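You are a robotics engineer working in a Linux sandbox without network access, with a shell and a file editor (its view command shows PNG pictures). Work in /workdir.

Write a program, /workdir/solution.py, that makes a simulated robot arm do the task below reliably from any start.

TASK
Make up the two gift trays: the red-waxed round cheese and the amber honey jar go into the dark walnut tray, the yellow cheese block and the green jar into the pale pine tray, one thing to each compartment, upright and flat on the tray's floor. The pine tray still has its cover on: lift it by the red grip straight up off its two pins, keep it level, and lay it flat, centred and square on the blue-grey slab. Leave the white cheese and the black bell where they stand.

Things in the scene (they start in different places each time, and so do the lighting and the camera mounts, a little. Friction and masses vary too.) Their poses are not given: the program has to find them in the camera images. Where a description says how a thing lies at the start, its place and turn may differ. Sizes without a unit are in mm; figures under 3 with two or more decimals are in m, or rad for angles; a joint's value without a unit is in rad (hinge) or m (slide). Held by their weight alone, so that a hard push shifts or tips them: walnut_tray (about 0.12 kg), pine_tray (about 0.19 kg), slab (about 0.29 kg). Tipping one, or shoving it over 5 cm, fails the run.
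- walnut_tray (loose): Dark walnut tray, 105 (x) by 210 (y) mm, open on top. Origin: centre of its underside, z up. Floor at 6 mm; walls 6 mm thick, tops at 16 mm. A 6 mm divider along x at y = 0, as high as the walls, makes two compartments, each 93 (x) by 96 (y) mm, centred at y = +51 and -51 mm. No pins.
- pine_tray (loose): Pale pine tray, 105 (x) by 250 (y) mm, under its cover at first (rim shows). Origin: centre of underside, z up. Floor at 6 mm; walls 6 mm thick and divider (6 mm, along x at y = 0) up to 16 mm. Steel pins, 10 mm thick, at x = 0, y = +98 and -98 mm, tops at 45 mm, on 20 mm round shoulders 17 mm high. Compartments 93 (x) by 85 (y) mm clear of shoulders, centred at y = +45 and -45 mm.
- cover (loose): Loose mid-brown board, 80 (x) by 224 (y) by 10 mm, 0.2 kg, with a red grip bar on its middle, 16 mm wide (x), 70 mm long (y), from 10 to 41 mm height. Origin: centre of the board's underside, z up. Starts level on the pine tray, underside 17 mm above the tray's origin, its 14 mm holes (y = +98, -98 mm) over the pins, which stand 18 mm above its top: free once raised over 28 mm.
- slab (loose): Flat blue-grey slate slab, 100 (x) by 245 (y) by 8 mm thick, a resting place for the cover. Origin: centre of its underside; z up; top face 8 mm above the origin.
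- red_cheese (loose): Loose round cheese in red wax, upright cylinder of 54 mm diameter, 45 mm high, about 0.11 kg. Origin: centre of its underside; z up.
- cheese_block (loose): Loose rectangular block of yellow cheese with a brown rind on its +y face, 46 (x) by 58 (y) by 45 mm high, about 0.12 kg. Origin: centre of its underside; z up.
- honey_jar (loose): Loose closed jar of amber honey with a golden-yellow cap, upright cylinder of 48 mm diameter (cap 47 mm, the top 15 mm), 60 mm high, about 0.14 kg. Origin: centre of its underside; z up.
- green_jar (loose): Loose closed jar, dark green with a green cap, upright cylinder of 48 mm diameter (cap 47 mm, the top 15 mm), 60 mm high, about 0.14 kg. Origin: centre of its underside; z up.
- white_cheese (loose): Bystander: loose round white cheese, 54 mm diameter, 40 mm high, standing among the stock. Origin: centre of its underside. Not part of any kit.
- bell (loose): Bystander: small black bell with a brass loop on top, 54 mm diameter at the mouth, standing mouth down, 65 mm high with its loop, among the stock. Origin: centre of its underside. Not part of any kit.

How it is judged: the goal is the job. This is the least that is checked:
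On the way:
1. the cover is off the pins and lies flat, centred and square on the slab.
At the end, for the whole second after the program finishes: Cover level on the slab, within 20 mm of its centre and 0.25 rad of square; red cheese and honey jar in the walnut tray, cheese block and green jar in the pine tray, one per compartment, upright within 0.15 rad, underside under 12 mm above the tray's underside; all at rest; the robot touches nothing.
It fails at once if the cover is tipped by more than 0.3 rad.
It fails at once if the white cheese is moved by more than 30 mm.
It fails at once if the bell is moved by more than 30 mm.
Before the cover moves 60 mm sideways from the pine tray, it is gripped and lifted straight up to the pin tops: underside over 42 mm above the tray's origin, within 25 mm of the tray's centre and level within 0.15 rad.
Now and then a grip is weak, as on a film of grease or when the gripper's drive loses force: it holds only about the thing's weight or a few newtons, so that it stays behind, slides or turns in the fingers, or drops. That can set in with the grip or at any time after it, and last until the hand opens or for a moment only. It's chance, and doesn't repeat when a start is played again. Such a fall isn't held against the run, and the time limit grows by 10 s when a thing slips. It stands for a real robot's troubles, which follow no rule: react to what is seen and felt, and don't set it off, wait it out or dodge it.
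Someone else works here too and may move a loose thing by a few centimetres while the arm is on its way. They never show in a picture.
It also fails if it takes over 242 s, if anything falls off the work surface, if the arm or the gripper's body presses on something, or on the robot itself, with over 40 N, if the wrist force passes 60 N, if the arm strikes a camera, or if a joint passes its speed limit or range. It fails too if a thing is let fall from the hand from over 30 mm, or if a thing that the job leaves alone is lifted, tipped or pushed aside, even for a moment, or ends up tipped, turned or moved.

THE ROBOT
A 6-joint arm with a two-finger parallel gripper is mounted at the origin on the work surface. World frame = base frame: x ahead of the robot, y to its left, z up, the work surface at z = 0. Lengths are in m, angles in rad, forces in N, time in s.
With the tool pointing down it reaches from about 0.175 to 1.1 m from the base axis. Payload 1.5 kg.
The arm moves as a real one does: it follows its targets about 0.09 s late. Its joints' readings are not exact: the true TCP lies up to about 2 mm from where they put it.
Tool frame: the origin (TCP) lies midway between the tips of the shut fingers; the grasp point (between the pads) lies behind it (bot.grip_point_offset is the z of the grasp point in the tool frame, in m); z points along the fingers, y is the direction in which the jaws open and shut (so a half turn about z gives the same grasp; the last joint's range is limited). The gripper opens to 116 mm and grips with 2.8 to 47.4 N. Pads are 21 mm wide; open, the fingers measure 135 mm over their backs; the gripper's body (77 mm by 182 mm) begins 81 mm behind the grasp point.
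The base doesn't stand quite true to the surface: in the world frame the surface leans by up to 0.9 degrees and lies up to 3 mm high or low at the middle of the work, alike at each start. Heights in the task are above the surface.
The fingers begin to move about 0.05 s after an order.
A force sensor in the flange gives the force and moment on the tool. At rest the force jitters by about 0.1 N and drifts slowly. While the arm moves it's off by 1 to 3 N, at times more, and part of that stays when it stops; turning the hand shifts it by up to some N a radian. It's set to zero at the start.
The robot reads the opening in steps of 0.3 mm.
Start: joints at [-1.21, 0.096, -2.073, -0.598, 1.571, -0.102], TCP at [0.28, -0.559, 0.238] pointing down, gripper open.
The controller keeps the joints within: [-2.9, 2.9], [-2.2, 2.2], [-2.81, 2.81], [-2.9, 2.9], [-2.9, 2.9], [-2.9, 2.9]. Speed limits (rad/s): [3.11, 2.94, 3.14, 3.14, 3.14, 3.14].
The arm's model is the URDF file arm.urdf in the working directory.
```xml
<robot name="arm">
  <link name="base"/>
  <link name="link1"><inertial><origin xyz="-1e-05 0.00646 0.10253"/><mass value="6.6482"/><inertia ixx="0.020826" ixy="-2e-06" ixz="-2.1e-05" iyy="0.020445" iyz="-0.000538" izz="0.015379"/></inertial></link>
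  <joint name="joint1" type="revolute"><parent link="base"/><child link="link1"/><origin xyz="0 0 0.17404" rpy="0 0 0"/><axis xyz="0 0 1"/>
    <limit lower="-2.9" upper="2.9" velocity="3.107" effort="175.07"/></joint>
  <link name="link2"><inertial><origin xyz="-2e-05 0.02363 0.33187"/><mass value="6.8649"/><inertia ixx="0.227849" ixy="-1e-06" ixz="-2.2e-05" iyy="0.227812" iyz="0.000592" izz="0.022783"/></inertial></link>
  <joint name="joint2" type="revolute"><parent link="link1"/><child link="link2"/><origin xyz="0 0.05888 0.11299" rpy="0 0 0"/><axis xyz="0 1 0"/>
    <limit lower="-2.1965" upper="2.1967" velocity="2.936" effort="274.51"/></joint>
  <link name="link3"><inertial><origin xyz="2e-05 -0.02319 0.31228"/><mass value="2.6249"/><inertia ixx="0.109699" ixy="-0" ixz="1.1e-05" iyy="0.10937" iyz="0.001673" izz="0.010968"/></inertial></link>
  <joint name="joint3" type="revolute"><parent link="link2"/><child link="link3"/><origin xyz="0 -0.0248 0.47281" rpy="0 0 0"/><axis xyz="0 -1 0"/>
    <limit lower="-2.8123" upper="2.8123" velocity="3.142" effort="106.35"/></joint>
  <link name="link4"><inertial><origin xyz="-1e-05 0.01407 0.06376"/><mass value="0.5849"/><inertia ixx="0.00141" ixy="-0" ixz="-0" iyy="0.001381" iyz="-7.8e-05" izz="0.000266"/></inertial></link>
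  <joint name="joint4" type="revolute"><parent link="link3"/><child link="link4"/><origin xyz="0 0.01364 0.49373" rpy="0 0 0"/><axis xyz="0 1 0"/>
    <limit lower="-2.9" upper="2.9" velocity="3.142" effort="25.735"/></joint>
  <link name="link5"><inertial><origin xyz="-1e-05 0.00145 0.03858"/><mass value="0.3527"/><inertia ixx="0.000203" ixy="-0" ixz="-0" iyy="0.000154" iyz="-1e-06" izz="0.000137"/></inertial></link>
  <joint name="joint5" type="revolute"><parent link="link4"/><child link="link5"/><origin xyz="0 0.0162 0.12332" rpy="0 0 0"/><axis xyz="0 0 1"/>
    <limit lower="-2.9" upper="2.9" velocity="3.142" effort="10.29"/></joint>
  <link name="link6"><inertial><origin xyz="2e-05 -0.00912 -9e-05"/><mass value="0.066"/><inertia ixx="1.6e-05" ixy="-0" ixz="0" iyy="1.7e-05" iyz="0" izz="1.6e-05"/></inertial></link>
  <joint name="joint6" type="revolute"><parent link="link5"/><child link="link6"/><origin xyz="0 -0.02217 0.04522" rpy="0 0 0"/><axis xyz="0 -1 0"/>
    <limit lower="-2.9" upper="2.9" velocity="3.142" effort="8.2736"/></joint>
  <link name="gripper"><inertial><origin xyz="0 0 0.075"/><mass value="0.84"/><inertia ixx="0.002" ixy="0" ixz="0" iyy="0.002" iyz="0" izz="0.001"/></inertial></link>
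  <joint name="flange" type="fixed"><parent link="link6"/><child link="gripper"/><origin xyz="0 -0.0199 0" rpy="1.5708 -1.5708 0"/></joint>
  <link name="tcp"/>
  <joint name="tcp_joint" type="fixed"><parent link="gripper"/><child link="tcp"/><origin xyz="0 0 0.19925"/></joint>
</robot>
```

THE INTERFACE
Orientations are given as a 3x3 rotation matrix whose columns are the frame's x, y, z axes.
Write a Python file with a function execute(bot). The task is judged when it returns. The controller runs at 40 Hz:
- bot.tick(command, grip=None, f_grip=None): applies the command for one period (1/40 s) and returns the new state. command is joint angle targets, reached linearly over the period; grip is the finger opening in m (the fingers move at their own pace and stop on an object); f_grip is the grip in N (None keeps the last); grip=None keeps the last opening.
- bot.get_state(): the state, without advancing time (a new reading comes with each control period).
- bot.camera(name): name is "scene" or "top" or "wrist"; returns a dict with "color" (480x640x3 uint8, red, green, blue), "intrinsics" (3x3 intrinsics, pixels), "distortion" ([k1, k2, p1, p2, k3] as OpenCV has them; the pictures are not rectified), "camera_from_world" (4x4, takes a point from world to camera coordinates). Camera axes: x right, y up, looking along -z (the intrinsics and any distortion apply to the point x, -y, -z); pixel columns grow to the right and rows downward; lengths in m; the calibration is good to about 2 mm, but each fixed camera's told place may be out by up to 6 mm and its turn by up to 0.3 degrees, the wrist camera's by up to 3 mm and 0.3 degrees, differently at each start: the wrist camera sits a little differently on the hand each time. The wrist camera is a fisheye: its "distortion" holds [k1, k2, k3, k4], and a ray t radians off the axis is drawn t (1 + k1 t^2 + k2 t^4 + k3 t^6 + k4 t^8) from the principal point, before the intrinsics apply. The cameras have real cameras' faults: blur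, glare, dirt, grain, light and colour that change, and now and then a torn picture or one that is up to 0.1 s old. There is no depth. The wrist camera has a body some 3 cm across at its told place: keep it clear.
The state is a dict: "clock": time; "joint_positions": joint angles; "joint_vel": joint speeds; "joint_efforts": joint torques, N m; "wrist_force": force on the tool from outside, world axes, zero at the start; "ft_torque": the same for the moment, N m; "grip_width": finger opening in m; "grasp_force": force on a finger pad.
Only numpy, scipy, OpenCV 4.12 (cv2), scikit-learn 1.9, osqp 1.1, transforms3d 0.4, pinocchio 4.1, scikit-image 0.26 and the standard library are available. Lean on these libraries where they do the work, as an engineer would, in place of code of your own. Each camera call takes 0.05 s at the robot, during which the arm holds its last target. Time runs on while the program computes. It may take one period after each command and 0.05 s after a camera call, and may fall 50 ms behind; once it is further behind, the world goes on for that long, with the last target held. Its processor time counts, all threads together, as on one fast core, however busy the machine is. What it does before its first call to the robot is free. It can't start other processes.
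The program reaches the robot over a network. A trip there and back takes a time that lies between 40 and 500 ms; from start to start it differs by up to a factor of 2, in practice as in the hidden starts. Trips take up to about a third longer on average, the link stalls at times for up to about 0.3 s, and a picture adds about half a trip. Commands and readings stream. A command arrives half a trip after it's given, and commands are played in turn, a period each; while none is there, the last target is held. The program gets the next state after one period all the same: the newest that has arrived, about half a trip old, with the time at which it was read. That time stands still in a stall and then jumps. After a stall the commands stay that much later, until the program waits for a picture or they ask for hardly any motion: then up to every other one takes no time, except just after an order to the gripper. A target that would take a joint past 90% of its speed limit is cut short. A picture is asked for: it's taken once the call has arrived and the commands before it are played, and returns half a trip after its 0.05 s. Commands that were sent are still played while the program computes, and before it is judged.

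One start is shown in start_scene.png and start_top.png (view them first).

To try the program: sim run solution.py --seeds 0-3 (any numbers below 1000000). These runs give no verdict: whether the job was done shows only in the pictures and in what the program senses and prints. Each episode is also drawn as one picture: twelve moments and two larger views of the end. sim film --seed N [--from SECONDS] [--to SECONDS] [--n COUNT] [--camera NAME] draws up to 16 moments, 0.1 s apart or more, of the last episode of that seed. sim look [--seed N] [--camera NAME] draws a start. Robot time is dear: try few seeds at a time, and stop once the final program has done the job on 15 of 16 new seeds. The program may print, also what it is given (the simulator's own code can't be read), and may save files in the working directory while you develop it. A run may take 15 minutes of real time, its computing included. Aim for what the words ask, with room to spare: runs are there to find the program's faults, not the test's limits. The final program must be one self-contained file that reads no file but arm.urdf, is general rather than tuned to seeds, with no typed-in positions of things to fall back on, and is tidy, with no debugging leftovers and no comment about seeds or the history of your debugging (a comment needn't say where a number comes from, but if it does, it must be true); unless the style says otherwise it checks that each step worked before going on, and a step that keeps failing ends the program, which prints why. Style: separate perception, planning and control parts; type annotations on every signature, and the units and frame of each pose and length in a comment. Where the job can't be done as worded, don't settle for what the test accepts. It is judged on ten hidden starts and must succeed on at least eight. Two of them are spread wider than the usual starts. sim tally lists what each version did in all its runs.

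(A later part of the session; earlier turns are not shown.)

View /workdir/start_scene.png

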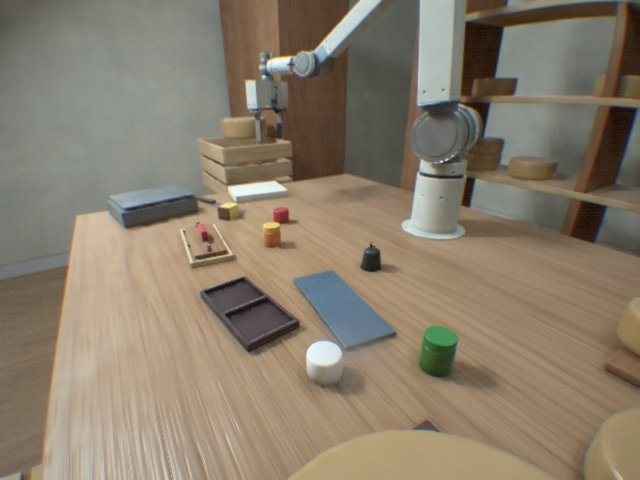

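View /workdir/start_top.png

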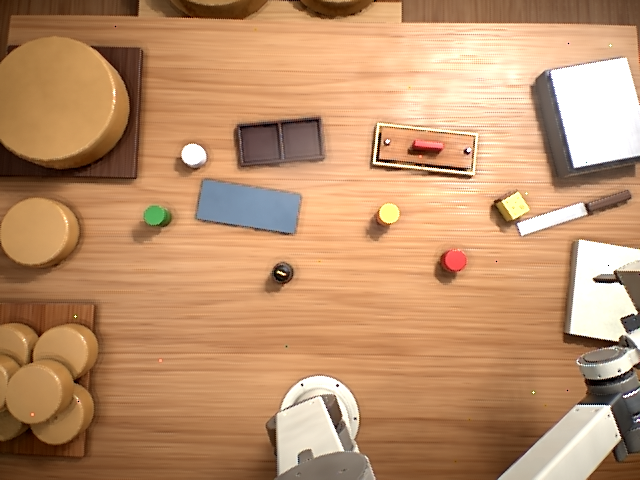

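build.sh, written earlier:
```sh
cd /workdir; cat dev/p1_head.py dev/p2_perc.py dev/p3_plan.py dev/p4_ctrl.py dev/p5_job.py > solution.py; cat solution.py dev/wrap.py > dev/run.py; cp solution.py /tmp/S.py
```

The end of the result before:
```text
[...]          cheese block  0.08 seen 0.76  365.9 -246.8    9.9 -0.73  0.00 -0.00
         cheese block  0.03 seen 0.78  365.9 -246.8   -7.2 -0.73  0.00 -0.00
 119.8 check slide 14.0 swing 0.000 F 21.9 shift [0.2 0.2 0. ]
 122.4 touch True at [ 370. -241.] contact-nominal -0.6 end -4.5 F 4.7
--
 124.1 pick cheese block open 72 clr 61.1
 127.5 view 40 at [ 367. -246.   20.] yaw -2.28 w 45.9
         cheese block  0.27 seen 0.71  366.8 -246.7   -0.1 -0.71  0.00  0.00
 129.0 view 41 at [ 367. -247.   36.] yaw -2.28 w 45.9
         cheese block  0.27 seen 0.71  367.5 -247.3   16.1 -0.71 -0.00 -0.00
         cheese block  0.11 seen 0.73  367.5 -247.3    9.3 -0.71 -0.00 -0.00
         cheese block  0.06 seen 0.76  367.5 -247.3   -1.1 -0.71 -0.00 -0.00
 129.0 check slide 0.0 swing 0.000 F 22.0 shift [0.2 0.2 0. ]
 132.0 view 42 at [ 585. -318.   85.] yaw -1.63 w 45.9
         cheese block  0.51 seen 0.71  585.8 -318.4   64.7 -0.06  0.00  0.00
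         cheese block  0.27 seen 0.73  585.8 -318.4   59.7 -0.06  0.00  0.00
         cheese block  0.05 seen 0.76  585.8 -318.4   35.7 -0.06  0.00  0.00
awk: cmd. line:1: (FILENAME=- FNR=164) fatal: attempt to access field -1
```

```bash
cd /workdir && python3 dev/show.py fb3f8d 3 4 31 32 33 42; cp /tmp/m.png /tmp/m1.png; grep -B3 -A8 "pick cheese block" dev/rec/b6a41b.log;  grep -A12 "pick cover" dev/rec/b6a41b.log
```

View /tmp/m1.png

```text
         cheese block  0.17 seen 0.94  369.2 -287.6    0.0  1.20  0.00  0.00
         walnut tray   0.58 seen 1.00  561.2 -339.1    0.0 -0.13  0.00  0.00
         walnut tray   0.33 seen 1.00  558.5 -362.7    0.0 -0.11  0.00  0.00
  82.6 pick cheese block open 72 clr 60.0
  86.1 view 23 at [ 348. -282.   20.] yaw -1.75 w 45.9
         cheese block  0.54 seen 0.72  348.2 -283.1    0.0 -0.17 -0.00 -0.00
  87.8 view 24 at [ 350. -283.   37.] yaw -1.74 w 45.9
         cheese block  0.53 seen 0.73  349.8 -284.4   12.2 -0.17 -0.00 -0.00
         cheese block  0.53 seen 0.74  349.8 -284.4   11.6 -0.17 -0.00 -0.00
         cheese block  0.12 seen 0.76  349.8 -284.4   -8.2 -0.17 -0.00 -0.00
  87.8 check slide 5.0 swing 0.000 F 22.0 shift [-0.9  0.6 -0. ]
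  92.3 view 25 at [684. -75.  90.] yaw -1.67 w 45.9
  22.2 pick cover open 42 clr 40.0
  25.6 view 7 at [689. -32.  35.] yaw -1.68 w 16.0
         cover         0.63 seen 0.54  688.9  -31.2   16.0 -0.11  0.00  0.00
  27.3 view 8 at [689. -32.  52.] yaw -1.68 w 16.0
         cover         0.59 seen 0.53  689.4  -32.3   32.3 -0.11 -0.05  0.00
         cover         0.57 seen 0.56  689.4  -33.1   27.6 -0.11 -0.09  0.01
         cover         0.44 seen 0.57  689.2  -34.2   15.5 -0.11 -0.15  0.02
  27.3 check slide 0.3 swing 0.050 F 21.9 shift [-0.9  0.6 -0. ]
  31.1 view 9 at [760. 262.  90.] yaw -1.58 w 16.0
         cover         0.51 seen 0.53  760.1  263.0   67.9 -0.01 -0.01  0.00
         cover         0.51 seen 0.56  760.1  262.7   65.9 -0.01 -0.03  0.00
         cover         0.37 seen 0.57  760.1  260.7   53.8 -0.01 -0.13  0.00
  31.1 check slide 3.0 swing 0.006 F 21.9 shift [-0.9  0.6 -0. ]
```

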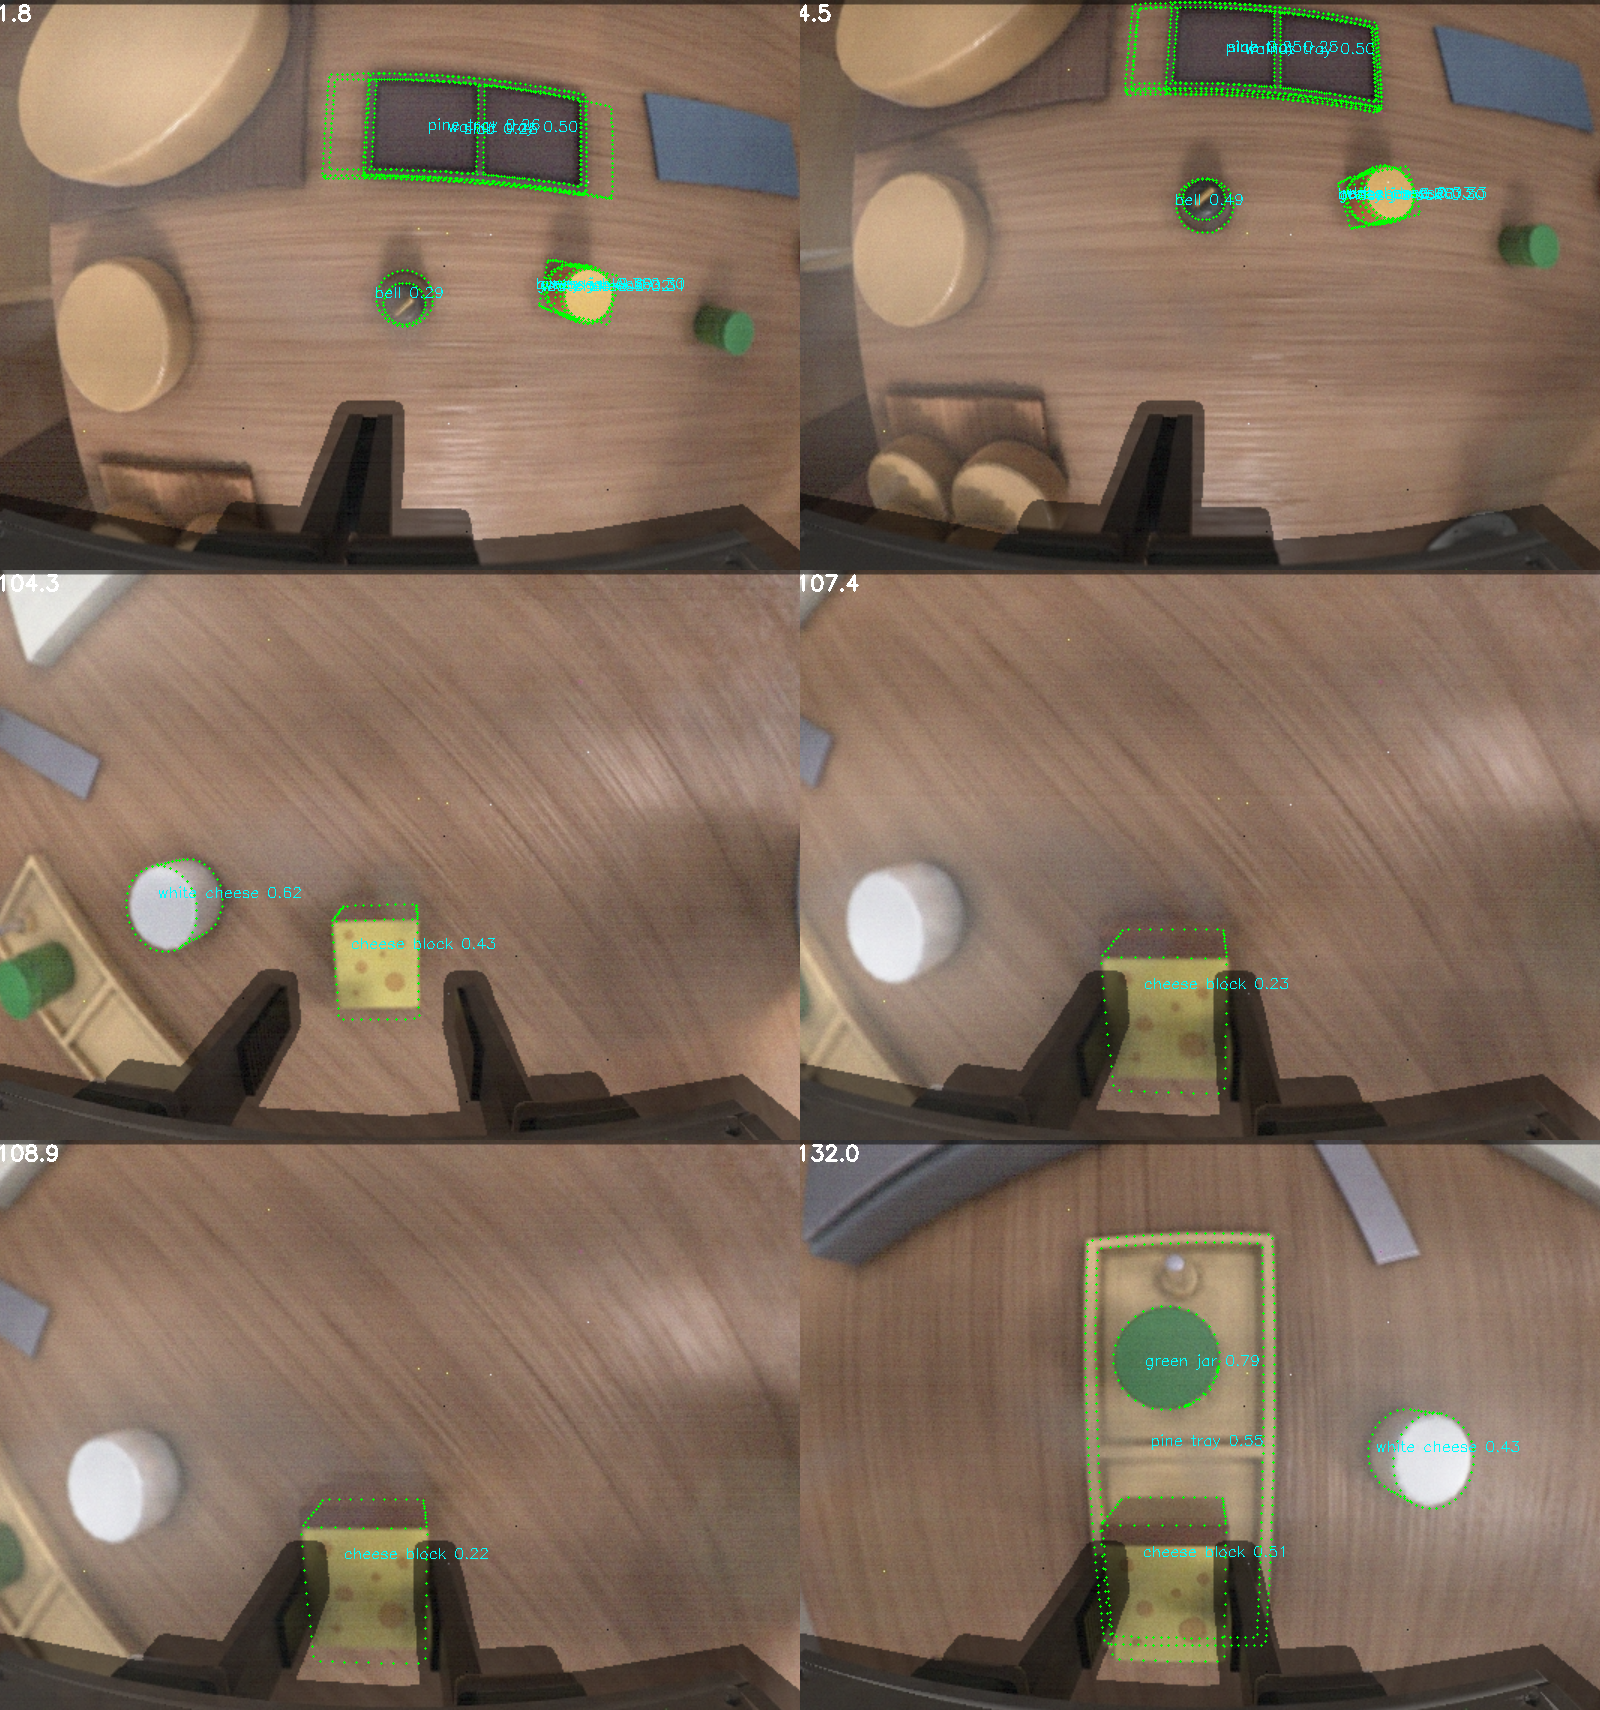

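```bash
cd /workdir && PYTHONPATH=dev python3 - <<'E'
from ed import *
sub(H,'''CHEESE_BLOCK = Thing("cheese block", (0.046, 0.058, 0.045), (box(0.046, 0.058, 0, 0.045),),
                     ((-0.14, -0.4, 0.25), (-0.2, -0.15, 0.55)), grip_height=0.020)''',
'''CHEESE_BLOCK = Thing("cheese block", (0.046, 0.058, 0.045),  # second solid: the top less its rind
                     (box(0.046, 0.058, 0, 0.045), box(0.046, 0.052, 0.045, 0.045, -0.003)),
                     ((-0.14, -0.4, 0.25), (-0.2, -0.15, 0.55)), ends_differ=True,
                     grip_height=0.020)''',
'''    grip_height: float = 0.0 ''','''    ends_differ: bool = False          # it does not look the same after a half turn
    grip_height: float = 0.0 ''')
sub(P,'''    matches = [refine([view], thing, pose, level_freedom(thing))
               for pose in propose(view, thing, guess, reach, turn, count)]''','''    flips = (0.0, np.pi) if thing.ends_differ else (0.0,)
    matches = [refine([view], thing, pose + make_pose(yaw=flip), level_freedom(thing))
               for pose, flip in product(propose(view, thing, guess, reach, turn, count), flips)]''',
"POOR_SCORE = 0.25                      # enough for a thing that the fingers can feel\n","",
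"edge_field(self.features, 0.04)","edge_field(self.features, FAIR_EDGE)",
"COLOUR_SHARE = 0.5 ","FAIR_EDGE = 0.04                       # feature change per pixel that counts as half an edge\nCOLOUR_SHARE = 0.5 ",
"Iterable[tuple[Thing, Match]]) -> None:","Iterable[tuple[Thing, Match]], least: float) -> None:","match.score > GOOD_SCORE and match.seen","match.score > least and match.seen")
sub(L,"    slide: float = 0.0 ","    first_score: float                 # of that match\n    slide: float = 0.0 ")
sub(J,"@ frame_of(seen.pose))","@ frame_of(seen.pose), seen.score)","match.score > POOR_SCORE","match.score > 0.5 * load.first_score",
"for ahead in (0.32, 0.18, 0.5):","for ahead, least in ((0.32, GOOD_SCORE), (0.18, FAIR_SCORE), (0.5, 0.8 * FAIR_SCORE)):","assign(sightings)","assign(sightings, least)")
E
sh dev/build.sh; cat > dev/t3.py <<'E'
import sys,pickle,glob,numpy as np,cv2
sys.path[:0]=['dev','/tmp']; cv2.setNumThreads(1)
import S
from multiprocessing import Pool
def job(a):
    f,e=a; S.FAIR_EDGE=e; V=pickle.load(open(f,'rb'))['views']; sg=[]
    for d in [d for d in V if d['tool'][2,3]>0.24][:4]:
        v=S.View(d['picture'],d['camera'],d['tool'],d['opening'])
        for th in S.THINGS: sg+=[(th,m) for m in S.search(v,th,S.make_pose(*v.eye[:2],0.017*(th is S.COVER)),0.27,np.pi/2,2)]
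    sc=S.Scene(); sc.assign(sg,0.2); out=''
    for th in S.THINGS:
        if th not in sc.poses: out+='   ----    '; continue
        d=lambda m:np.linalg.norm(m.pose[:2]-sc.poses[th][:2])
        out+=f" {max(m.score for t,m in sg if t is th and d(m)<.01):.2f}/{max([m.score for t,m in sg if t is th and d(m)>.07 and m.seen>.7]+[0]):.2f} "
    return f'{f[8:14]} {e} '+out
print(' '*11,*[f'{t.name[:10]:10}' for t in S.THINGS])
fs=sys.argv[2:] or sorted(glob.glob('dev/rec/*.pkl'))
with Pool(4) as p: print('\n'.join(p.map(job,[(f,e) for e in eval(sys.argv[1]) for f in fs])))
E
OMP_NUM_THREADS=1 python3 dev/t3.py 0.04,0.02
```

```text
            walnut tra pine tray  slab       cover      red cheese honey jar  cheese blo green jar  white chee bell      
24674e 0.04  0.67/0.42  0.65/0.38  0.82/0.41  0.70/0.11    ----     0.76/0.41  0.64/0.33  0.79/0.39  0.70/0.36  0.58/0.30 
24b284 0.04  0.63/0.44  0.63/0.36  0.81/0.40  0.72/0.05  0.75/0.34  0.71/0.43  0.68/0.31  0.75/0.37  0.66/0.39  0.58/0.24 
52ac9b 0.04  0.66/0.44  0.64/0.39  0.82/0.41  0.68/0.14  0.75/0.40  0.73/0.48  0.70/0.35  0.84/0.36  0.72/0.40  0.58/0.34 
9b5385 0.04  0.64/0.42  0.69/0.37  0.81/0.38  0.60/0.23  0.81/0.38  0.74/0.46  0.70/0.35  0.80/0.40  0.73/0.41  0.59/0.33 
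b6a41b 0.04  0.60/0.44  0.53/0.36  0.78/0.36  0.66/0.12  0.83/0.37  0.71/0.43  0.65/0.34  0.83/0.42  0.67/0.42  0.58/0.34 
e839b9 0.04  0.64/0.44  0.66/0.38  0.82/0.40  0.63/0.11  0.78/0.39  0.67/0.41  0.64/0.36  0.79/0.39  0.76/0.41  0.54/0.23 
fb3f8d 0.04  0.50/0.42  0.62/0.34  0.78/0.39  0.58/0.10  0.76/0.38  0.69/0.41  0.59/0.31  0.73/0.38  0.68/0.39  0.29/0.27 
fb8ddb 0.04  0.53/0.42  0.61/0.37  0.81/0.34  0.63/0.08  0.78/0.38  0.70/0.41  0.64/0.32  0.79/0.37  0.70/0.40  0.46/0.29 
24674e 0.02  0.75/0.48  0.71/0.44  0.88/0.45  0.78/0.14    ----     0.84/0.47  0.71/0.38  0.84/0.43  0.78/0.40  0.64/0.33 
24b284 0.02  0.72/0.51  0.69/0.42  0.87/0.44  0.80/0.08  0.83/0.39  0.80/0.50  0.75/0.37  0.83/0.42  0.76/0.43  0.64/0.25 
52ac9b 0.02  0.73/0.50  0.70/0.44  0.88/0.45  0.75/0.15  0.82/0.44  0.81/0.54  0.75/0.40  0.89/0.40  0.79/0.44  0.64/0.36 
9b5385 0.02  0.73/0.48  0.76/0.43  0.88/0.42  0.70/0.26  0.87/0.42  0.82/0.52  0.75/0.40  0.86/0.43  0.80/0.45  0.65/0.35 
b6a41b 0.02  0.68/0.51  0.61/0.41  0.84/0.40  0.75/0.14  0.89/0.42  0.79/0.46  0.72/0.39  0.89/0.45  0.76/0.45  0.65/0.37 
e839b9 0.02  0.73/0.51  0.72/0.44  0.88/0.44  0.74/0.12  0.85/0.43  0.74/0.44  0.71/0.41  0.86/0.43  0.83/0.44  0.61/0.27 
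fb3f8d 0.02  0.58/0.48  0.69/0.40  0.85/0.43  0.67/0.12  0.82/0.43  0.77/0.47  0.66/0.36  0.80/0.43  0.76/0.43  0.35/0.30 
fb8ddb 0.02  0.62/0.49  0.69/0.43  0.88/0.39  0.73/0.09  0.86/0.42  0.79/0.45  0.71/0.37  0.86/0.42  0.79/0.44  0.54/0.31
```

```bash
cd /workdir && PYTHONPATH=dev python3 - <<'E'
from ed import *
sub(P,"FAIR_EDGE = 0.04","FAIR_EDGE = 0.03")
sub(H,"((0.0, 0.0, -1.5), (-0.15, 0.17, -0.9))","((0.0, 0.0, -1.5), (-0.15, 0.17, -0.9), (-0.14, 0.14, -0.5))")
sub(L,'''def free_sides(''','''def may_lean(scene: Scene, thing: Thing) -> bool:
    """Whether a thing is off the places made for it and might be propped on a wall or an edge."""
    offsets = {station: np.abs(scene.local(station, scene.poses[thing])[:2])
               for station in STATIONS}
    if thing is COVER:
        return min(offsets[PINE_TRAY].max(), offsets[SLAB].max()) > 0.007
    return any(np.all(offset < np.array(station.size[:2]) / 2 + 0.015)
               and np.abs(offset - [0.0, station.compartment_y]).max() > 0.005
               for station, offset in offsets.items())


def free_sides(''')
between(J,"    def find(self","    def inspect",'''    def find(self, thing: Thing) -> Grasp:
        """Bring the hand over a thing, look, and plan its grasp from where it is now."""
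        if thing in self.lost or not self.look_over(thing):
            self.lost.add(thing)
            self.search_widely(thing)
            self.measure_lean(thing)
            self.lost.remove(thing)
        elif may_lean(self.scene, thing):
            self.measure_lean(thing)
        return plan_grasp(self.scene, thing, self.arm.hand[3])

    def look_over(self, thing: Thing) -> bool:
        """Look at a thing from just above its grasp, following it if it has been moved."""
        grasp = plan_grasp(self.scene, thing, self.arm.hand[3])
        for _ in range(4):
            self.arm.order_grip(grasp.opening, SOFT_GRIP)
            view = self.look_from(*grasp.hand[:2], HOVER, grasp.hand[3])
            if not (self.scene.track(view, thing)
                    or self.scene.track(view := self.arm.look(), thing)):
                return False
            self.scene.track_nearby(view, [thing])
            aim, grasp = grasp.hand, plan_grasp(self.scene, thing, self.arm.hand[3])
            if np.linalg.norm(grasp.hand[:2] - aim[:2]) < 0.012:
                return True
        return False

    def search_widely(self, thing: Thing) -> None:
        """Look for a thing from higher up, and failing that all over the work area."""
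        self.arm.order_grip(FULL_OPENING, SOFT_GRIP)
        view = self.look_from(*self.scene.poses[thing][:2], SURVEY_HEIGHT - 0.05, self.arm.hand[3])
        if not (self.scene.track(view, thing, reach=0.2)
                or any(self.scene.track(view, thing, 0.27, GOOD_SCORE, around=view.eye[:2])
                       for view in self.sweep(0.32))):
            raise Setback("not seen standing anywhere")

    def measure_lean(self, thing: Thing) -> None:
        """Measure a thing from two opposite sides, allowing for its being propped up."""
        self.arm.order_grip(FULL_OPENING, SOFT_GRIP)
        place = self.scene.poses[thing][:2]
        bearing = np.arctan2(place[1], place[0])
        yaw = reachable_yaw(bearing + np.pi / 2, np.pi, place, self.arm.hand[3])
        views = [self.look_from(*place, HOVER + 0.02, side) for side in (yaw, 2 * bearing - yaw)]
        self.scene.track(views[1], thing)
        self.scene.track_nearby(views[1], [thing])
        level = refine(views, thing, self.scene.poses[thing], level_freedom(thing))
        leaning = refine_leaning(views, thing, level.pose)
        best = leaning if leaning.score > level.score + 0.06 else level
        if best.score < GOOD_SCORE:
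            raise Setback("seen, but not standing on its base")
        self.scene.poses[thing] = best.pose

''')
sub(J,"self.dropped: set[Thing] = set()  # may have rolled away or come to rest leaning","self.lost: set[Thing] = set()  # dropped, or not where they were last seen","self.dropped.add(load.thing)","self.lost.add(load.thing)")
E
sh dev/build.sh
cat dev/run.py > dev/inj.py; cat >> dev/inj.py <<'E'
# fault injection: first set-down of each thing is aimed off; the reach limit is pushed out
NEAREST_WRIST = 0.44
_sd = Job.set_down; _done=set()
def _set_down(self, load, rest):
    off={COVER:(0.03,0.015),RED_CHEESE:(0.023,0.0),GREEN_JAR:(-0.027,0.0),CHEESE_BLOCK:(0.03,0.0)}.get(load.thing)
    if off and load.thing not in _done and self.arm.hand[2]>0.06:
        _done.add(load.thing); self.arm.move(self.arm.hand+make_pose(*off),0.1); self.report('INJECT offset')
    _sd(self, load, rest)
Job.set_down=_set_down
E
sim run dev/inj.py --seeds 7; sim run dev/run.py --seeds 8-11
```

```text
seed 7: ran (243.35 s, 13.62 s of it while the program computed)
  peaks (forces smoothed over 0.04 s; joint_speed as a share of its limit): {'wrist_N': 32.23, 'joint_speed': 0.6}
  printed:
    rec dev/rec/717c8c.pkl
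      33.2 s  INJECT offset
      63.2 s  the cover is in place
      83.9 s  the honey jar is in place
      97.3 s  INJECT offset
     110.1 s  cheese block: seen, but not standing on its base
     142.0 s  the cheese block is in place
     154.8 s  INJECT offset
     182.2 s  the red cheese is in place
     192.0 s  green jar: slipped as it was lifted
     204.3 s  INJECT offset
     233.3 s  the green jar is in place
     241.0 s  both trays are made up
seed 7 drawn, picture: /workdir/pics/film_19_7.png
1 run
seed 8: ran (123.48 s, 8.54 s of it while the program computed)
  peaks (forces smoothed over 0.04 s; joint_speed as a share of its limit): {'wrist_N': 12.24, 'joint_speed': 0.6}; upsets: ['slab was moved 16 mm at 26.7 s']
  printed:
    rec dev/rec/deb089.pkl
      38.1 s  the cover is in place
      55.1 s  the honey jar is in place
      74.2 s  the green jar is in place
      96.6 s  the cheese block is in place
     114.5 s  the red cheese is in place
     121.1 s  both trays are made up
seed 9: ran (110.45 s, 9.54 s of it while the program computed)
  peaks (forces smoothed over 0.04 s; joint_speed as a share of its limit): {'wrist_N': 12.5, 'joint_speed': 0.6}; upsets: ['slab was moved 22 mm at 20.9 s']
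  printed:
    rec dev/rec/1336e6.pkl
      35.9 s  the cover is in place
      52.2 s  the green jar is in place
      68.7 s  the red cheese is in place
      84.6 s  cheese block: no support felt at the height where it should rest
      86.7 s  the cheese block is in place
     101.6 s  the honey jar is in place
     108.2 s  both trays are made up
seed 10: ran (138.83 s, 9.96 s of it while the program computed)
  peaks (forces smoothed over 0.04 s; joint_speed as a share of its limit): {'wrist_N': 12.1, 'joint_speed': 0.6}
  printed:
    rec dev/rec/423d7b.pkl
      39.8 s  the cover is in place
      56.3 s  cheese block: no support felt at the height where it should rest
      64.6 s  the cheese block is in place
      82.8 s  the red cheese is in place
     101.5 s  the green jar is in place
     111.7 s  honey jar: slipped as it was lifted
     129.7 s  the honey jar is in place
     136.5 s  both trays are made up
seed 11: ran (120.15 s, 9.76 s of it while the program computed)
  peaks (forces smoothed over 0.04 s; joint_speed as a share of its limit): {'wrist_N': 14.1, 'joint_speed': 0.6}
  printed:
    rec dev/rec/4b3a4a.pkl
      39.7 s  the cover is in place
      56.0 s  the honey jar is in place
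      74.5 s  the green jar is in place
      93.2 s  the cheese block is in place
     111.0 s  the red cheese is in place
     117.8 s  both trays are made up
seed 8 drawn, picture: /workdir/pics/film_23_8.png
seed 9 drawn, picture: /workdir/pics/film_23_9.png
seed 10 drawn, picture: /workdir/pics/film_23_10.png
seed 11 drawn, picture: /workdir/pics/film_23_11.png
4 run
```

```bash
cd /workdir && sed -n '/97.3 ## INJ/,/233.3/p;/96.. ## INJ/,/both/p' dev/rec/717c8c.log | awk '!/seen [0-9]/ || $(NF-8)>0.4' | head -150; for h in 1336e6 423d7b; do grep -B25 -A22 "no support" dev/rec/$h.log | awk '!/seen [0-9]/ || $(NF-8)>0.4'; done
```

```text
  97.3 ## INJECT offset
 102.0 touch True at [ 628. -123.] contact-nominal 8.9 end -5.0 F 33.2
 103.6 view 28 at [ 628. -123.  100.] yaw -1.47 w 72.1
         cheese block  0.55 seen 1.00  624.5 -121.9    6.0  0.17  0.00  0.00
         cheese block  0.54 seen 1.00  625.3 -128.1    6.0  3.30  0.00  0.00
         pine tray     0.60 seen 0.60  596.8  -77.4    0.0  0.11  0.00  0.00
 105.5 view 29 at [ 626. -122.  121.] yaw -1.76 w 116.1
 109.5 view 30 at [ 625. -122.  120.] yaw 1.38 w 116.1
         cheese block  0.47 seen 1.00  628.0 -126.0    6.0  1.65  0.00  0.00
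         cheese block  0.49 seen 1.00  631.5 -125.6    6.0  4.84  0.00  0.00
         pine tray     0.61 seen 1.00  596.7  -78.0    0.0  0.11  0.00  0.00
         cheese block  0.43 seen 1.00  631.6 -125.8    6.0  4.82  0.00  0.00
         cheese block  0.43 seen 1.00  632.8 -125.5    7.7  4.82  0.01 -0.02
         cheese block  0.43 seen 1.00  632.7 -125.7    7.3  4.82 -0.00 -0.03
 109.5 ## cheese block: seen, but not standing on its base
 111.7 view 31 at [ 631. -125.  100.] yaw 1.69 w 84.1
         cheese block  0.44 seen 1.00  631.8 -126.2    6.0  4.82  0.00  0.00
         cheese block  0.44 seen 1.00  626.4 -126.8    6.0  7.95  0.00  0.00
         pine tray     0.60 seen 0.91  596.7  -77.6    0.0  0.12  0.00  0.00
 113.4 view 32 at [ 628. -127.  121.] yaw 1.37 w 116.1
 117.5 view 33 at [ 626. -127.  120.] yaw -1.77 w 116.1
         cheese block  0.60 seen 1.00  624.9 -121.8    6.0  6.43  0.00  0.00
         cheese block  0.59 seen 1.00  625.8 -127.9    6.0  9.59  0.00  0.00
         pine tray     0.59 seen 0.62  596.8  -77.3    0.0  0.11  0.00  0.00
         cheese block  0.46 seen 1.00  624.8 -124.8    6.0  6.36  0.00  0.00
         cheese block  0.57 seen 1.00  634.0 -121.8   12.2  6.41  0.05 -0.23
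         cheese block  0.62 seen 1.00  634.0 -121.8   12.2  6.41  0.05 -0.23
 117.5 pick cheese block open 84 clr 13.1
 123.2 view 34 at [ 629. -123.   32.] yaw 0.12 w 58.2
         cheese block  0.72 seen 0.63  634.8 -121.8   12.2  0.12  0.05 -0.23
 124.7 view 35 at [ 630. -123.   48.] yaw 0.12 w 58.2
         cheese block  0.59 seen 0.64  635.7 -122.3   24.1  0.12  0.05 -0.24
         cheese block  0.56 seen 0.70  635.7 -122.3   23.6  0.12  0.05 -0.24
 124.7 check slide 4.4 swing 0.000 F 21.9 shift [ 0.7  1.7 -0. ]
 127.8 view 36 at [ 602. -122.   89.] yaw 1.68 w 58.2
         cheese block  0.60 seen 0.66  601.9 -121.2   67.8  1.68  0.00  0.00
         cheese block  0.41 seen 0.70  601.9 -121.2   64.1  1.68  0.00  0.00
 127.8 check slide 1.3 swing 0.000 F 21.9 shift [ 0.7  1.7 -0. ]
         pine tray     0.66 seen 0.62  596.6  -77.3    0.0  0.11  0.00  0.00
         pine tray     0.43 seen 0.74  592.9  -44.1    0.0  0.11  0.00  0.00
 133.8 touch True at [ 602. -122.] contact-nominal 0.9 end -4.4 F 3.0
 135.5 view 37 at [ 602. -122.  100.] yaw 1.69 w 84.1
         cheese block  0.62 seen 1.00  603.9 -121.9    6.0  1.69  0.00  0.00
         cheese block  0.63 seen 1.00  610.2 -121.1    6.0  4.82  0.00  0.00
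         pine tray     0.65 seen 0.96  596.5  -77.7    0.0  0.11  0.00  0.00
 137.4 view 38 at [ 610. -121.  120.] yaw 1.37 w 116.1
 141.4 view 39 at [ 610. -121.  120.] yaw -1.77 w 116.1
         cheese block  0.63 seen 1.00  610.3 -120.5    6.0  4.84  0.00  0.00
         cheese block  0.65 seen 1.00  603.7 -121.2    6.0  7.96  0.00  0.00
         pine tray     0.64 seen 0.68  596.5  -77.4    0.0  0.11  0.00  0.00
         cheese block  0.64 seen 1.00  603.7 -121.6    6.0  7.97  0.00  0.00
         cheese block  0.64 seen 1.00  602.6 -121.8    6.2  7.98 -0.00  0.03
         cheese block  0.64 seen 1.00  602.6 -121.9    6.0  7.97 -0.01  0.03
 141.4 ## the cheese block is in place
 144.1 view 40 at [ 429. -102.  101.] yaw -2.62 w 78.8
         red cheese    0.79 seen 1.00  407.5  -96.0    0.0  0.00  0.00  0.00
 144.1 pick red cheese open 79 clr 36.5
 147.7 view 41 at [406. -97.  20.] yaw -2.62 w 52.7
         red cheese    0.73 seen 0.60  407.7  -96.6    0.3 -0.00 -0.00 -0.00
 149.2 view 42 at [405. -97.  36.] yaw -2.62 w 52.7
         red cheese    0.74 seen 0.60  407.0  -96.5   14.4 -0.00 -0.00 -0.00
         red cheese    0.62 seen 0.64  407.0  -96.5   10.4 -0.00 -0.00 -0.00
 149.2 check slide 1.0 swing 0.000 F 22.0 shift [ 0.7  1.7 -0. ]
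 153.3 view 43 at [620. 141.  86.] yaw -1.65 w 52.7
         red cheese    0.69 seen 0.60  620.8  142.9   64.2  0.96 -0.00  0.00
         red cheese    0.63 seen 0.64  620.8  142.9   60.9  0.96 -0.00  0.00
 153.3 check slide 1.7 swing 0.000 F 22.0 shift [ 0.7  1.7 -0. ]
         walnut tray   0.67 seen 0.36  624.3  193.6    0.0 -0.08  0.00  0.00
         pine tray     0.62 seen 0.71  597.3  -78.9    0.0  0.11  0.00  0.00
 154.8 ## INJECT offset
 158.6 touch True at [643. 141.] contact-nominal 8.5 end -5.1 F 17.2
 160.9 view 44 at [643. 143. 100.] yaw -1.65 w 78.8
         red cheese    0.79 seen 1.00  644.5  142.7    6.0  0.97  0.00  0.00
         walnut tray   0.65 seen 0.65  627.8  192.8    0.0 -0.05  0.00  0.00
 162.5 view 45 at [644. 143. 120.] yaw -1.35 w 116.1
 166.6 view 46 at [645. 142. 120.] yaw 1.79 w 116.1
         red cheese    0.82 seen 1.00  644.6  143.3    6.0  0.97  0.00  0.00
         honey jar     0.89 seen 1.00  631.9  243.4    6.0 -0.08  0.00  0.00
         walnut tray   0.71 seen 1.00  628.0  192.1    0.0 -0.05  0.00  0.00
         red cheese    0.82 seen 1.00  644.7  143.2    6.0  0.97  0.00  0.00
         red cheese    0.83 seen 1.00  644.5  142.9    5.8  0.97 -0.01  0.01
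         red cheese    0.83 seen 1.00  644.5  142.9    5.8  0.97 -0.01  0.01
 166.6 pick red cheese open 79 clr 20.0
 171.0 view 47 at [644. 143.  25.] yaw 1.84 w 52.7
         red cheese    0.69 seen 0.54  642.8  141.8    4.8  0.97 -0.00  0.00
 172.5 view 48 at [645. 144.  42.] yaw 1.84 w 52.7
         red cheese    0.67 seen 0.54  644.8  142.0   20.9  0.97  0.00 -0.00
         red cheese    0.63 seen 0.61  644.8  142.0   17.2  0.97  0.00 -0.00
 172.5 check slide 1.3 swing 0.000 F 22.0 shift [ 0.7  1.7 -0. ]
 174.7 view 49 at [626. 141.  66.] yaw 1.52 w 52.7
         red cheese    0.68 seen 0.54  624.5  139.8   43.6  0.65 -0.00  0.00
         red cheese    0.62 seen 0.61  624.5  139.8   41.1  0.65 -0.00  0.00
 174.7 check slide 2.5 swing 0.000 F 22.0 shift [ 0.7  1.7 -0. ]
         walnut tray   0.72 seen 0.74  627.9  192.4    0.0 -0.05  0.00  0.00
         honey jar     0.87 seen 1.00  632.1  243.9    6.0 -0.08  0.00  0.00
 179.9 touch True at [625. 141.] contact-nominal -1.2 end -5.0 F 5.2
 181.6 view 50 at [625. 142.  99.] yaw 1.52 w 78.8
         red cheese    0.81 seen 1.00  627.9  141.8    6.0  0.65  0.00  0.00
         honey jar     0.87 seen 1.00  632.1  243.6    6.0 -0.08  0.00  0.00
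         walnut tray   0.73 seen 0.94  627.9  192.2    0.0 -0.05  0.00  0.00
 181.6 ## the red cheese is in place
 184.1 view 51 at [522. 381. 100.] yaw 1.57 w 73.9
         green jar     0.80 seen 1.00  522.4  379.4    0.0  0.00  0.00  0.00
 184.1 pick green jar open 74 clr 70.1
 187.0 view 52 at [522. 379.  22.] yaw 1.57 w 48.0
         green jar     0.68 seen 0.47  521.8  379.7   -0.7 -0.00 -0.00  0.00
 188.6 view 53 at [523. 380.  39.] yaw 1.57 w 46.8
         green jar     0.70 seen 0.53  523.1  380.3   -0.2 -0.00  0.00 -0.00
         green jar     0.69 seen 0.62  523.1  380.3   -0.8 -0.00  0.00 -0.00
 188.6 check slide 16.5 swing 0.000 F 5.0 shift [ 0.7  1.7 -0. ]
 190.7 touch True at [522. 379.] contact-nominal 15.3 end 10.0 F 3.9
 192.0 ## green jar: slipped as it was lifted
 192.4 view 54 at [523. 379. 101.] yaw 1.57 w 73.9
         green jar     0.80 seen 1.00  523.0  379.2    0.0  0.00  0.00  0.00
 192.4 pick green jar open 74 clr 69.8
 195.3 view 55 at [523. 379.  23.] yaw 1.57 w 47.4
         green jar     0.67 seen 0.47  522.9  379.4   -0.3 -0.00 -0.00  0.00
 196.9 view 56 at [523. 379.  39.] yaw 1.57 w 47.4
         green jar     0.66 seen 0.48  523.1  379.5   14.8 -0.00  0.00 -0.00
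         green jar     0.47 seen 0.53  523.1  379.5   10.6 -0.00  0.00 -0.00
 196.9 check slide 0.8 swing 0.000 F 22.0 shift [ 0.7  1.7 -0. ]
 202.6 view 57 at [592. -34.  89.] yaw 1.68 w 47.4
         green jar     0.67 seen 0.48  592.2  -33.6   65.4  0.11  0.00 -0.00
 202.6 check slide 0.4 swing 0.000 F 22.0 shift [ 0.7  1.7 -0. ]
         pine tray     0.66 seen 0.46  596.8  -77.5    0.0  0.11  0.00  0.00
 204.3 ## INJECT offset
 209.2 touch True at [565. -33.] contact-nominal 8.9 end -5.1 F 34.3
 210.7 view 58 at [565. -34. 101.] yaw 1.68 w 73.9
         green jar     0.58 seen 1.00  572.0  -33.5    6.0  0.11  0.00  0.00
         white cheese  0.72 seen 1.00  445.3  -18.7    0.0  0.00  0.00  0.00
         pine tray     0.59 seen 0.60  593.9  -77.4    0.0  0.13  0.00  0.00
 212.6 view 59 at [572. -34. 120.] yaw 1.51 w 116.1
 216.6 view 60 at [572. -33. 120.] yaw -1.63 w 116.1
         green jar     0.52 seen 1.00  572.2  -30.7    6.0  0.11  0.00  0.00
         white cheese  0.72 seen 1.00  445.4  -17.6    0.0  0.00  0.00  0.00
         pine tray     0.61 seen 1.00  593.9  -77.5    0.0  0.13  0.00  0.00
         cheese block  0.64 seen 1.00  601.9 -121.9    6.0  7.99  0.00  0.00
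         cheese block  0.59 seen 1.00  607.4 -121.0    6.0 11.13  0.00  0.00
         green jar     0.53 seen 1.00  571.9  -31.6    6.0  0.11  0.00  0.00
         green jar     0.68 seen 1.00  557.7  -34.1   12.1  0.11 -0.04  0.24
         green jar     0.75 seen 1.00  557.2  -33.8   12.5  0.11 -0.03  0.26
 216.6 pick green jar open 74 clr 20.7
 221.6 view 61 at [563. -33.  34.] yaw -2.49 w 47.4
         green jar     0.68 seen 0.47  557.5  -33.3   11.9  0.11 -0.03  0.26
 223.1 view 62 at [562. -33.  49.] yaw -2.49 w 47.1
         green jar     0.67 seen 0.47  556.3  -33.2   21.9  0.11 -0.03  0.26
         green jar     0.67 seen 0.51  556.3  -33.2   22.1  0.11 -0.03  0.26
 223.1 check slide 4.9 swing 0.000 F 22.0 shift [ 0.7  1.7 -0. ]
 225.8 view 63 at [588. -33.  93.] yaw -1.44 w 47.1
         green jar     0.80 seen 0.47  587.9  -32.2   66.5  1.18 -0.00 -0.00
  68.2 ## the red cheese is in place
  70.3 view 22 at [346. 347. 100.] yaw 2.44 w 84.1
         cheese block  0.67 seen 1.00  346.7  347.1    0.0  2.44  0.00  0.00
         cheese block  0.61 seen 1.00  350.7  351.7    0.0  5.58  0.00  0.00
  70.3 pick cheese block open 84 clr 25.5
  73.2 view 23 at [346. 347.  20.] yaw 2.44 w 57.9
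         cheese block  0.59 seen 0.64  346.8  347.0   -0.5  2.44 -0.00  0.00
  74.6 view 24 at [348. 348.  36.] yaw 2.44 w 57.9
         cheese block  0.62 seen 0.64  348.8  347.7   16.3  2.44  0.00 -0.00
  74.6 check slide 0.0 swing 0.000 F 22.0 shift [-0.3 -0.5  0. ]
  79.1 view 25 at [525. -26.  85.] yaw 1.69 w 57.9
         cheese block  0.59 seen 0.64  525.6  -27.1   67.0  1.69  0.00  0.00
  79.1 check slide 0.0 swing 0.000 F 22.0 shift [-0.3 -0.5  0. ]
         pine tray     0.67 seen 0.40  530.8  -71.0    0.0  0.13  0.00  0.00
         white cheese  0.67 seen 1.00  381.8  -57.4    0.0  0.00  0.00  0.00
  84.6 touch False at [525. -26.] contact-nominal 5.6 end -5.0 F 2.1
  84.6 ## cheese block: no support felt at the height where it should rest
  86.2 view 26 at [526. -27. 101.] yaw 1.70 w 84.1
         cheese block  0.41 seen 1.00  526.9  -20.5    6.0  0.12  0.00  0.00
         cheese block  0.42 seen 1.00  527.3  -24.9    6.0  3.26  0.00  0.00
         green jar     0.51 seen 0.83  538.1 -109.9    6.0  0.30  0.00  0.00
         white cheese  0.67 seen 1.00  381.2  -57.1    0.0  0.00  0.00  0.00
         pine tray     0.65 seen 0.69  530.7  -71.1    0.0  0.12  0.00  0.00
         pine tray     0.42 seen 0.77  528.4  -52.7    0.0  0.12  0.00  0.00
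  86.2 ## the cheese block is in place
  88.9 view 27 at [338. 255. 100.] yaw 1.75 w 73.9
         honey jar     0.73 seen 1.00  338.5  255.5    0.0  0.00  0.00  0.00
         walnut tray   0.67 seen 1.00  474.5  344.9    0.0  0.08  0.00  0.00
  88.9 pick honey jar open 74 clr 42.6
  91.9 view 28 at [338. 256.  23.] yaw 1.75 w 47.4
         honey jar     0.68 seen 0.47  338.4  255.9   -0.2 -0.00 -0.00  0.00
  93.3 view 29 at [339. 256.  39.] yaw 1.75 w 47.4
         honey jar     0.70 seen 0.47  339.0  256.2   15.9 -0.00  0.00 -0.00
  39.2 ## the cover is in place
  41.6 view 12 at [503.  -6. 100.] yaw 2.03 w 72.1
         cheese block  0.69 seen 1.00  504.8   -9.6    0.0  3.60  0.00  0.00
         cheese block  0.62 seen 1.00  502.1   -3.8    0.0  6.74  0.00  0.00
         bell          0.61 seen 1.00  431.6   67.9    0.0  0.00  0.00  0.00
  41.6 pick cheese block open 72 clr 50.5
  45.0 view 13 at [506. -10.  20.] yaw 2.03 w 45.9
         cheese block  0.60 seen 0.65  505.6   -8.5    0.4 -2.68 -0.00 -0.00
  46.6 view 14 at [505. -10.  36.] yaw 2.03 w 45.9
         cheese block  0.62 seen 0.67  504.4   -8.3   15.5 -2.68 -0.00 -0.00
  46.6 check slide 0.2 swing 0.000 F 22.0 shift [1.1 2.9 0. ]
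  49.5 view 15 at [706. -34.  85.] yaw 1.67 w 45.9
         cheese block  0.52 seen 0.67  705.8  -32.3   65.3 -3.04  0.00 -0.00
  49.5 check slide 0.0 swing 0.000 F 22.0 shift [1.1 2.9 0. ]
         pine tray     0.69 seen 0.68  700.4   11.3    0.0  0.10  0.00  0.00
         pine tray     0.46 seen 0.76  696.9   43.2    0.0  0.11  0.00  0.00
  56.3 touch False at [705. -33.] contact-nominal 33.4 end -5.0 F 2.0
  56.3 ## cheese block: no support felt at the height where it should rest
  58.0 view 16 at [706. -34. 101.] yaw 1.67 w 72.1
         cheese block  0.63 seen 1.00  703.7  -32.2    6.0 -3.04  0.00  0.00
         cheese block  0.66 seen 1.00  703.1  -25.9    6.0  0.10  0.00  0.00
         pine tray     0.70 seen 0.89  700.3   11.6    0.0  0.10  0.00  0.00
         pine tray     0.43 seen 0.96  696.3   48.9    0.0  0.10  0.00  0.00
  59.9 view 17 at [703. -26. 120.] yaw 1.53 w 116.1
  64.0 view 18 at [703. -26. 120.] yaw -1.61 w 116.1
         cheese block  0.58 seen 1.00  703.0  -24.7    6.0  0.11  0.00  0.00
         cheese block  0.62 seen 1.00  703.9  -31.5    6.0  3.25  0.00  0.00
         slab          0.80 seen 0.82  557.8 -197.2    0.0 -0.05  0.00  0.00
         slab          0.55 seen 0.89  558.7 -177.5    0.0 -0.05  0.00  0.00
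         cover         0.81 seen 0.89  559.6 -198.4    8.0 -0.05  0.00  0.00
         pine tray     0.72 seen 0.80  700.7   12.9    0.0  0.10  0.00  0.00
         pine tray     0.42 seen 0.98  703.1   -8.4    0.0  0.10  0.00  0.00
         cheese block  0.61 seen 1.00  703.8  -31.6    6.0  3.25  0.00  0.00
         cheese block  0.62 seen 1.00  703.9  -35.6    5.5  3.25 -0.09 -0.00
         cheese block  0.62 seen 1.00  703.9  -35.6    5.5  3.25 -0.09 -0.00
```

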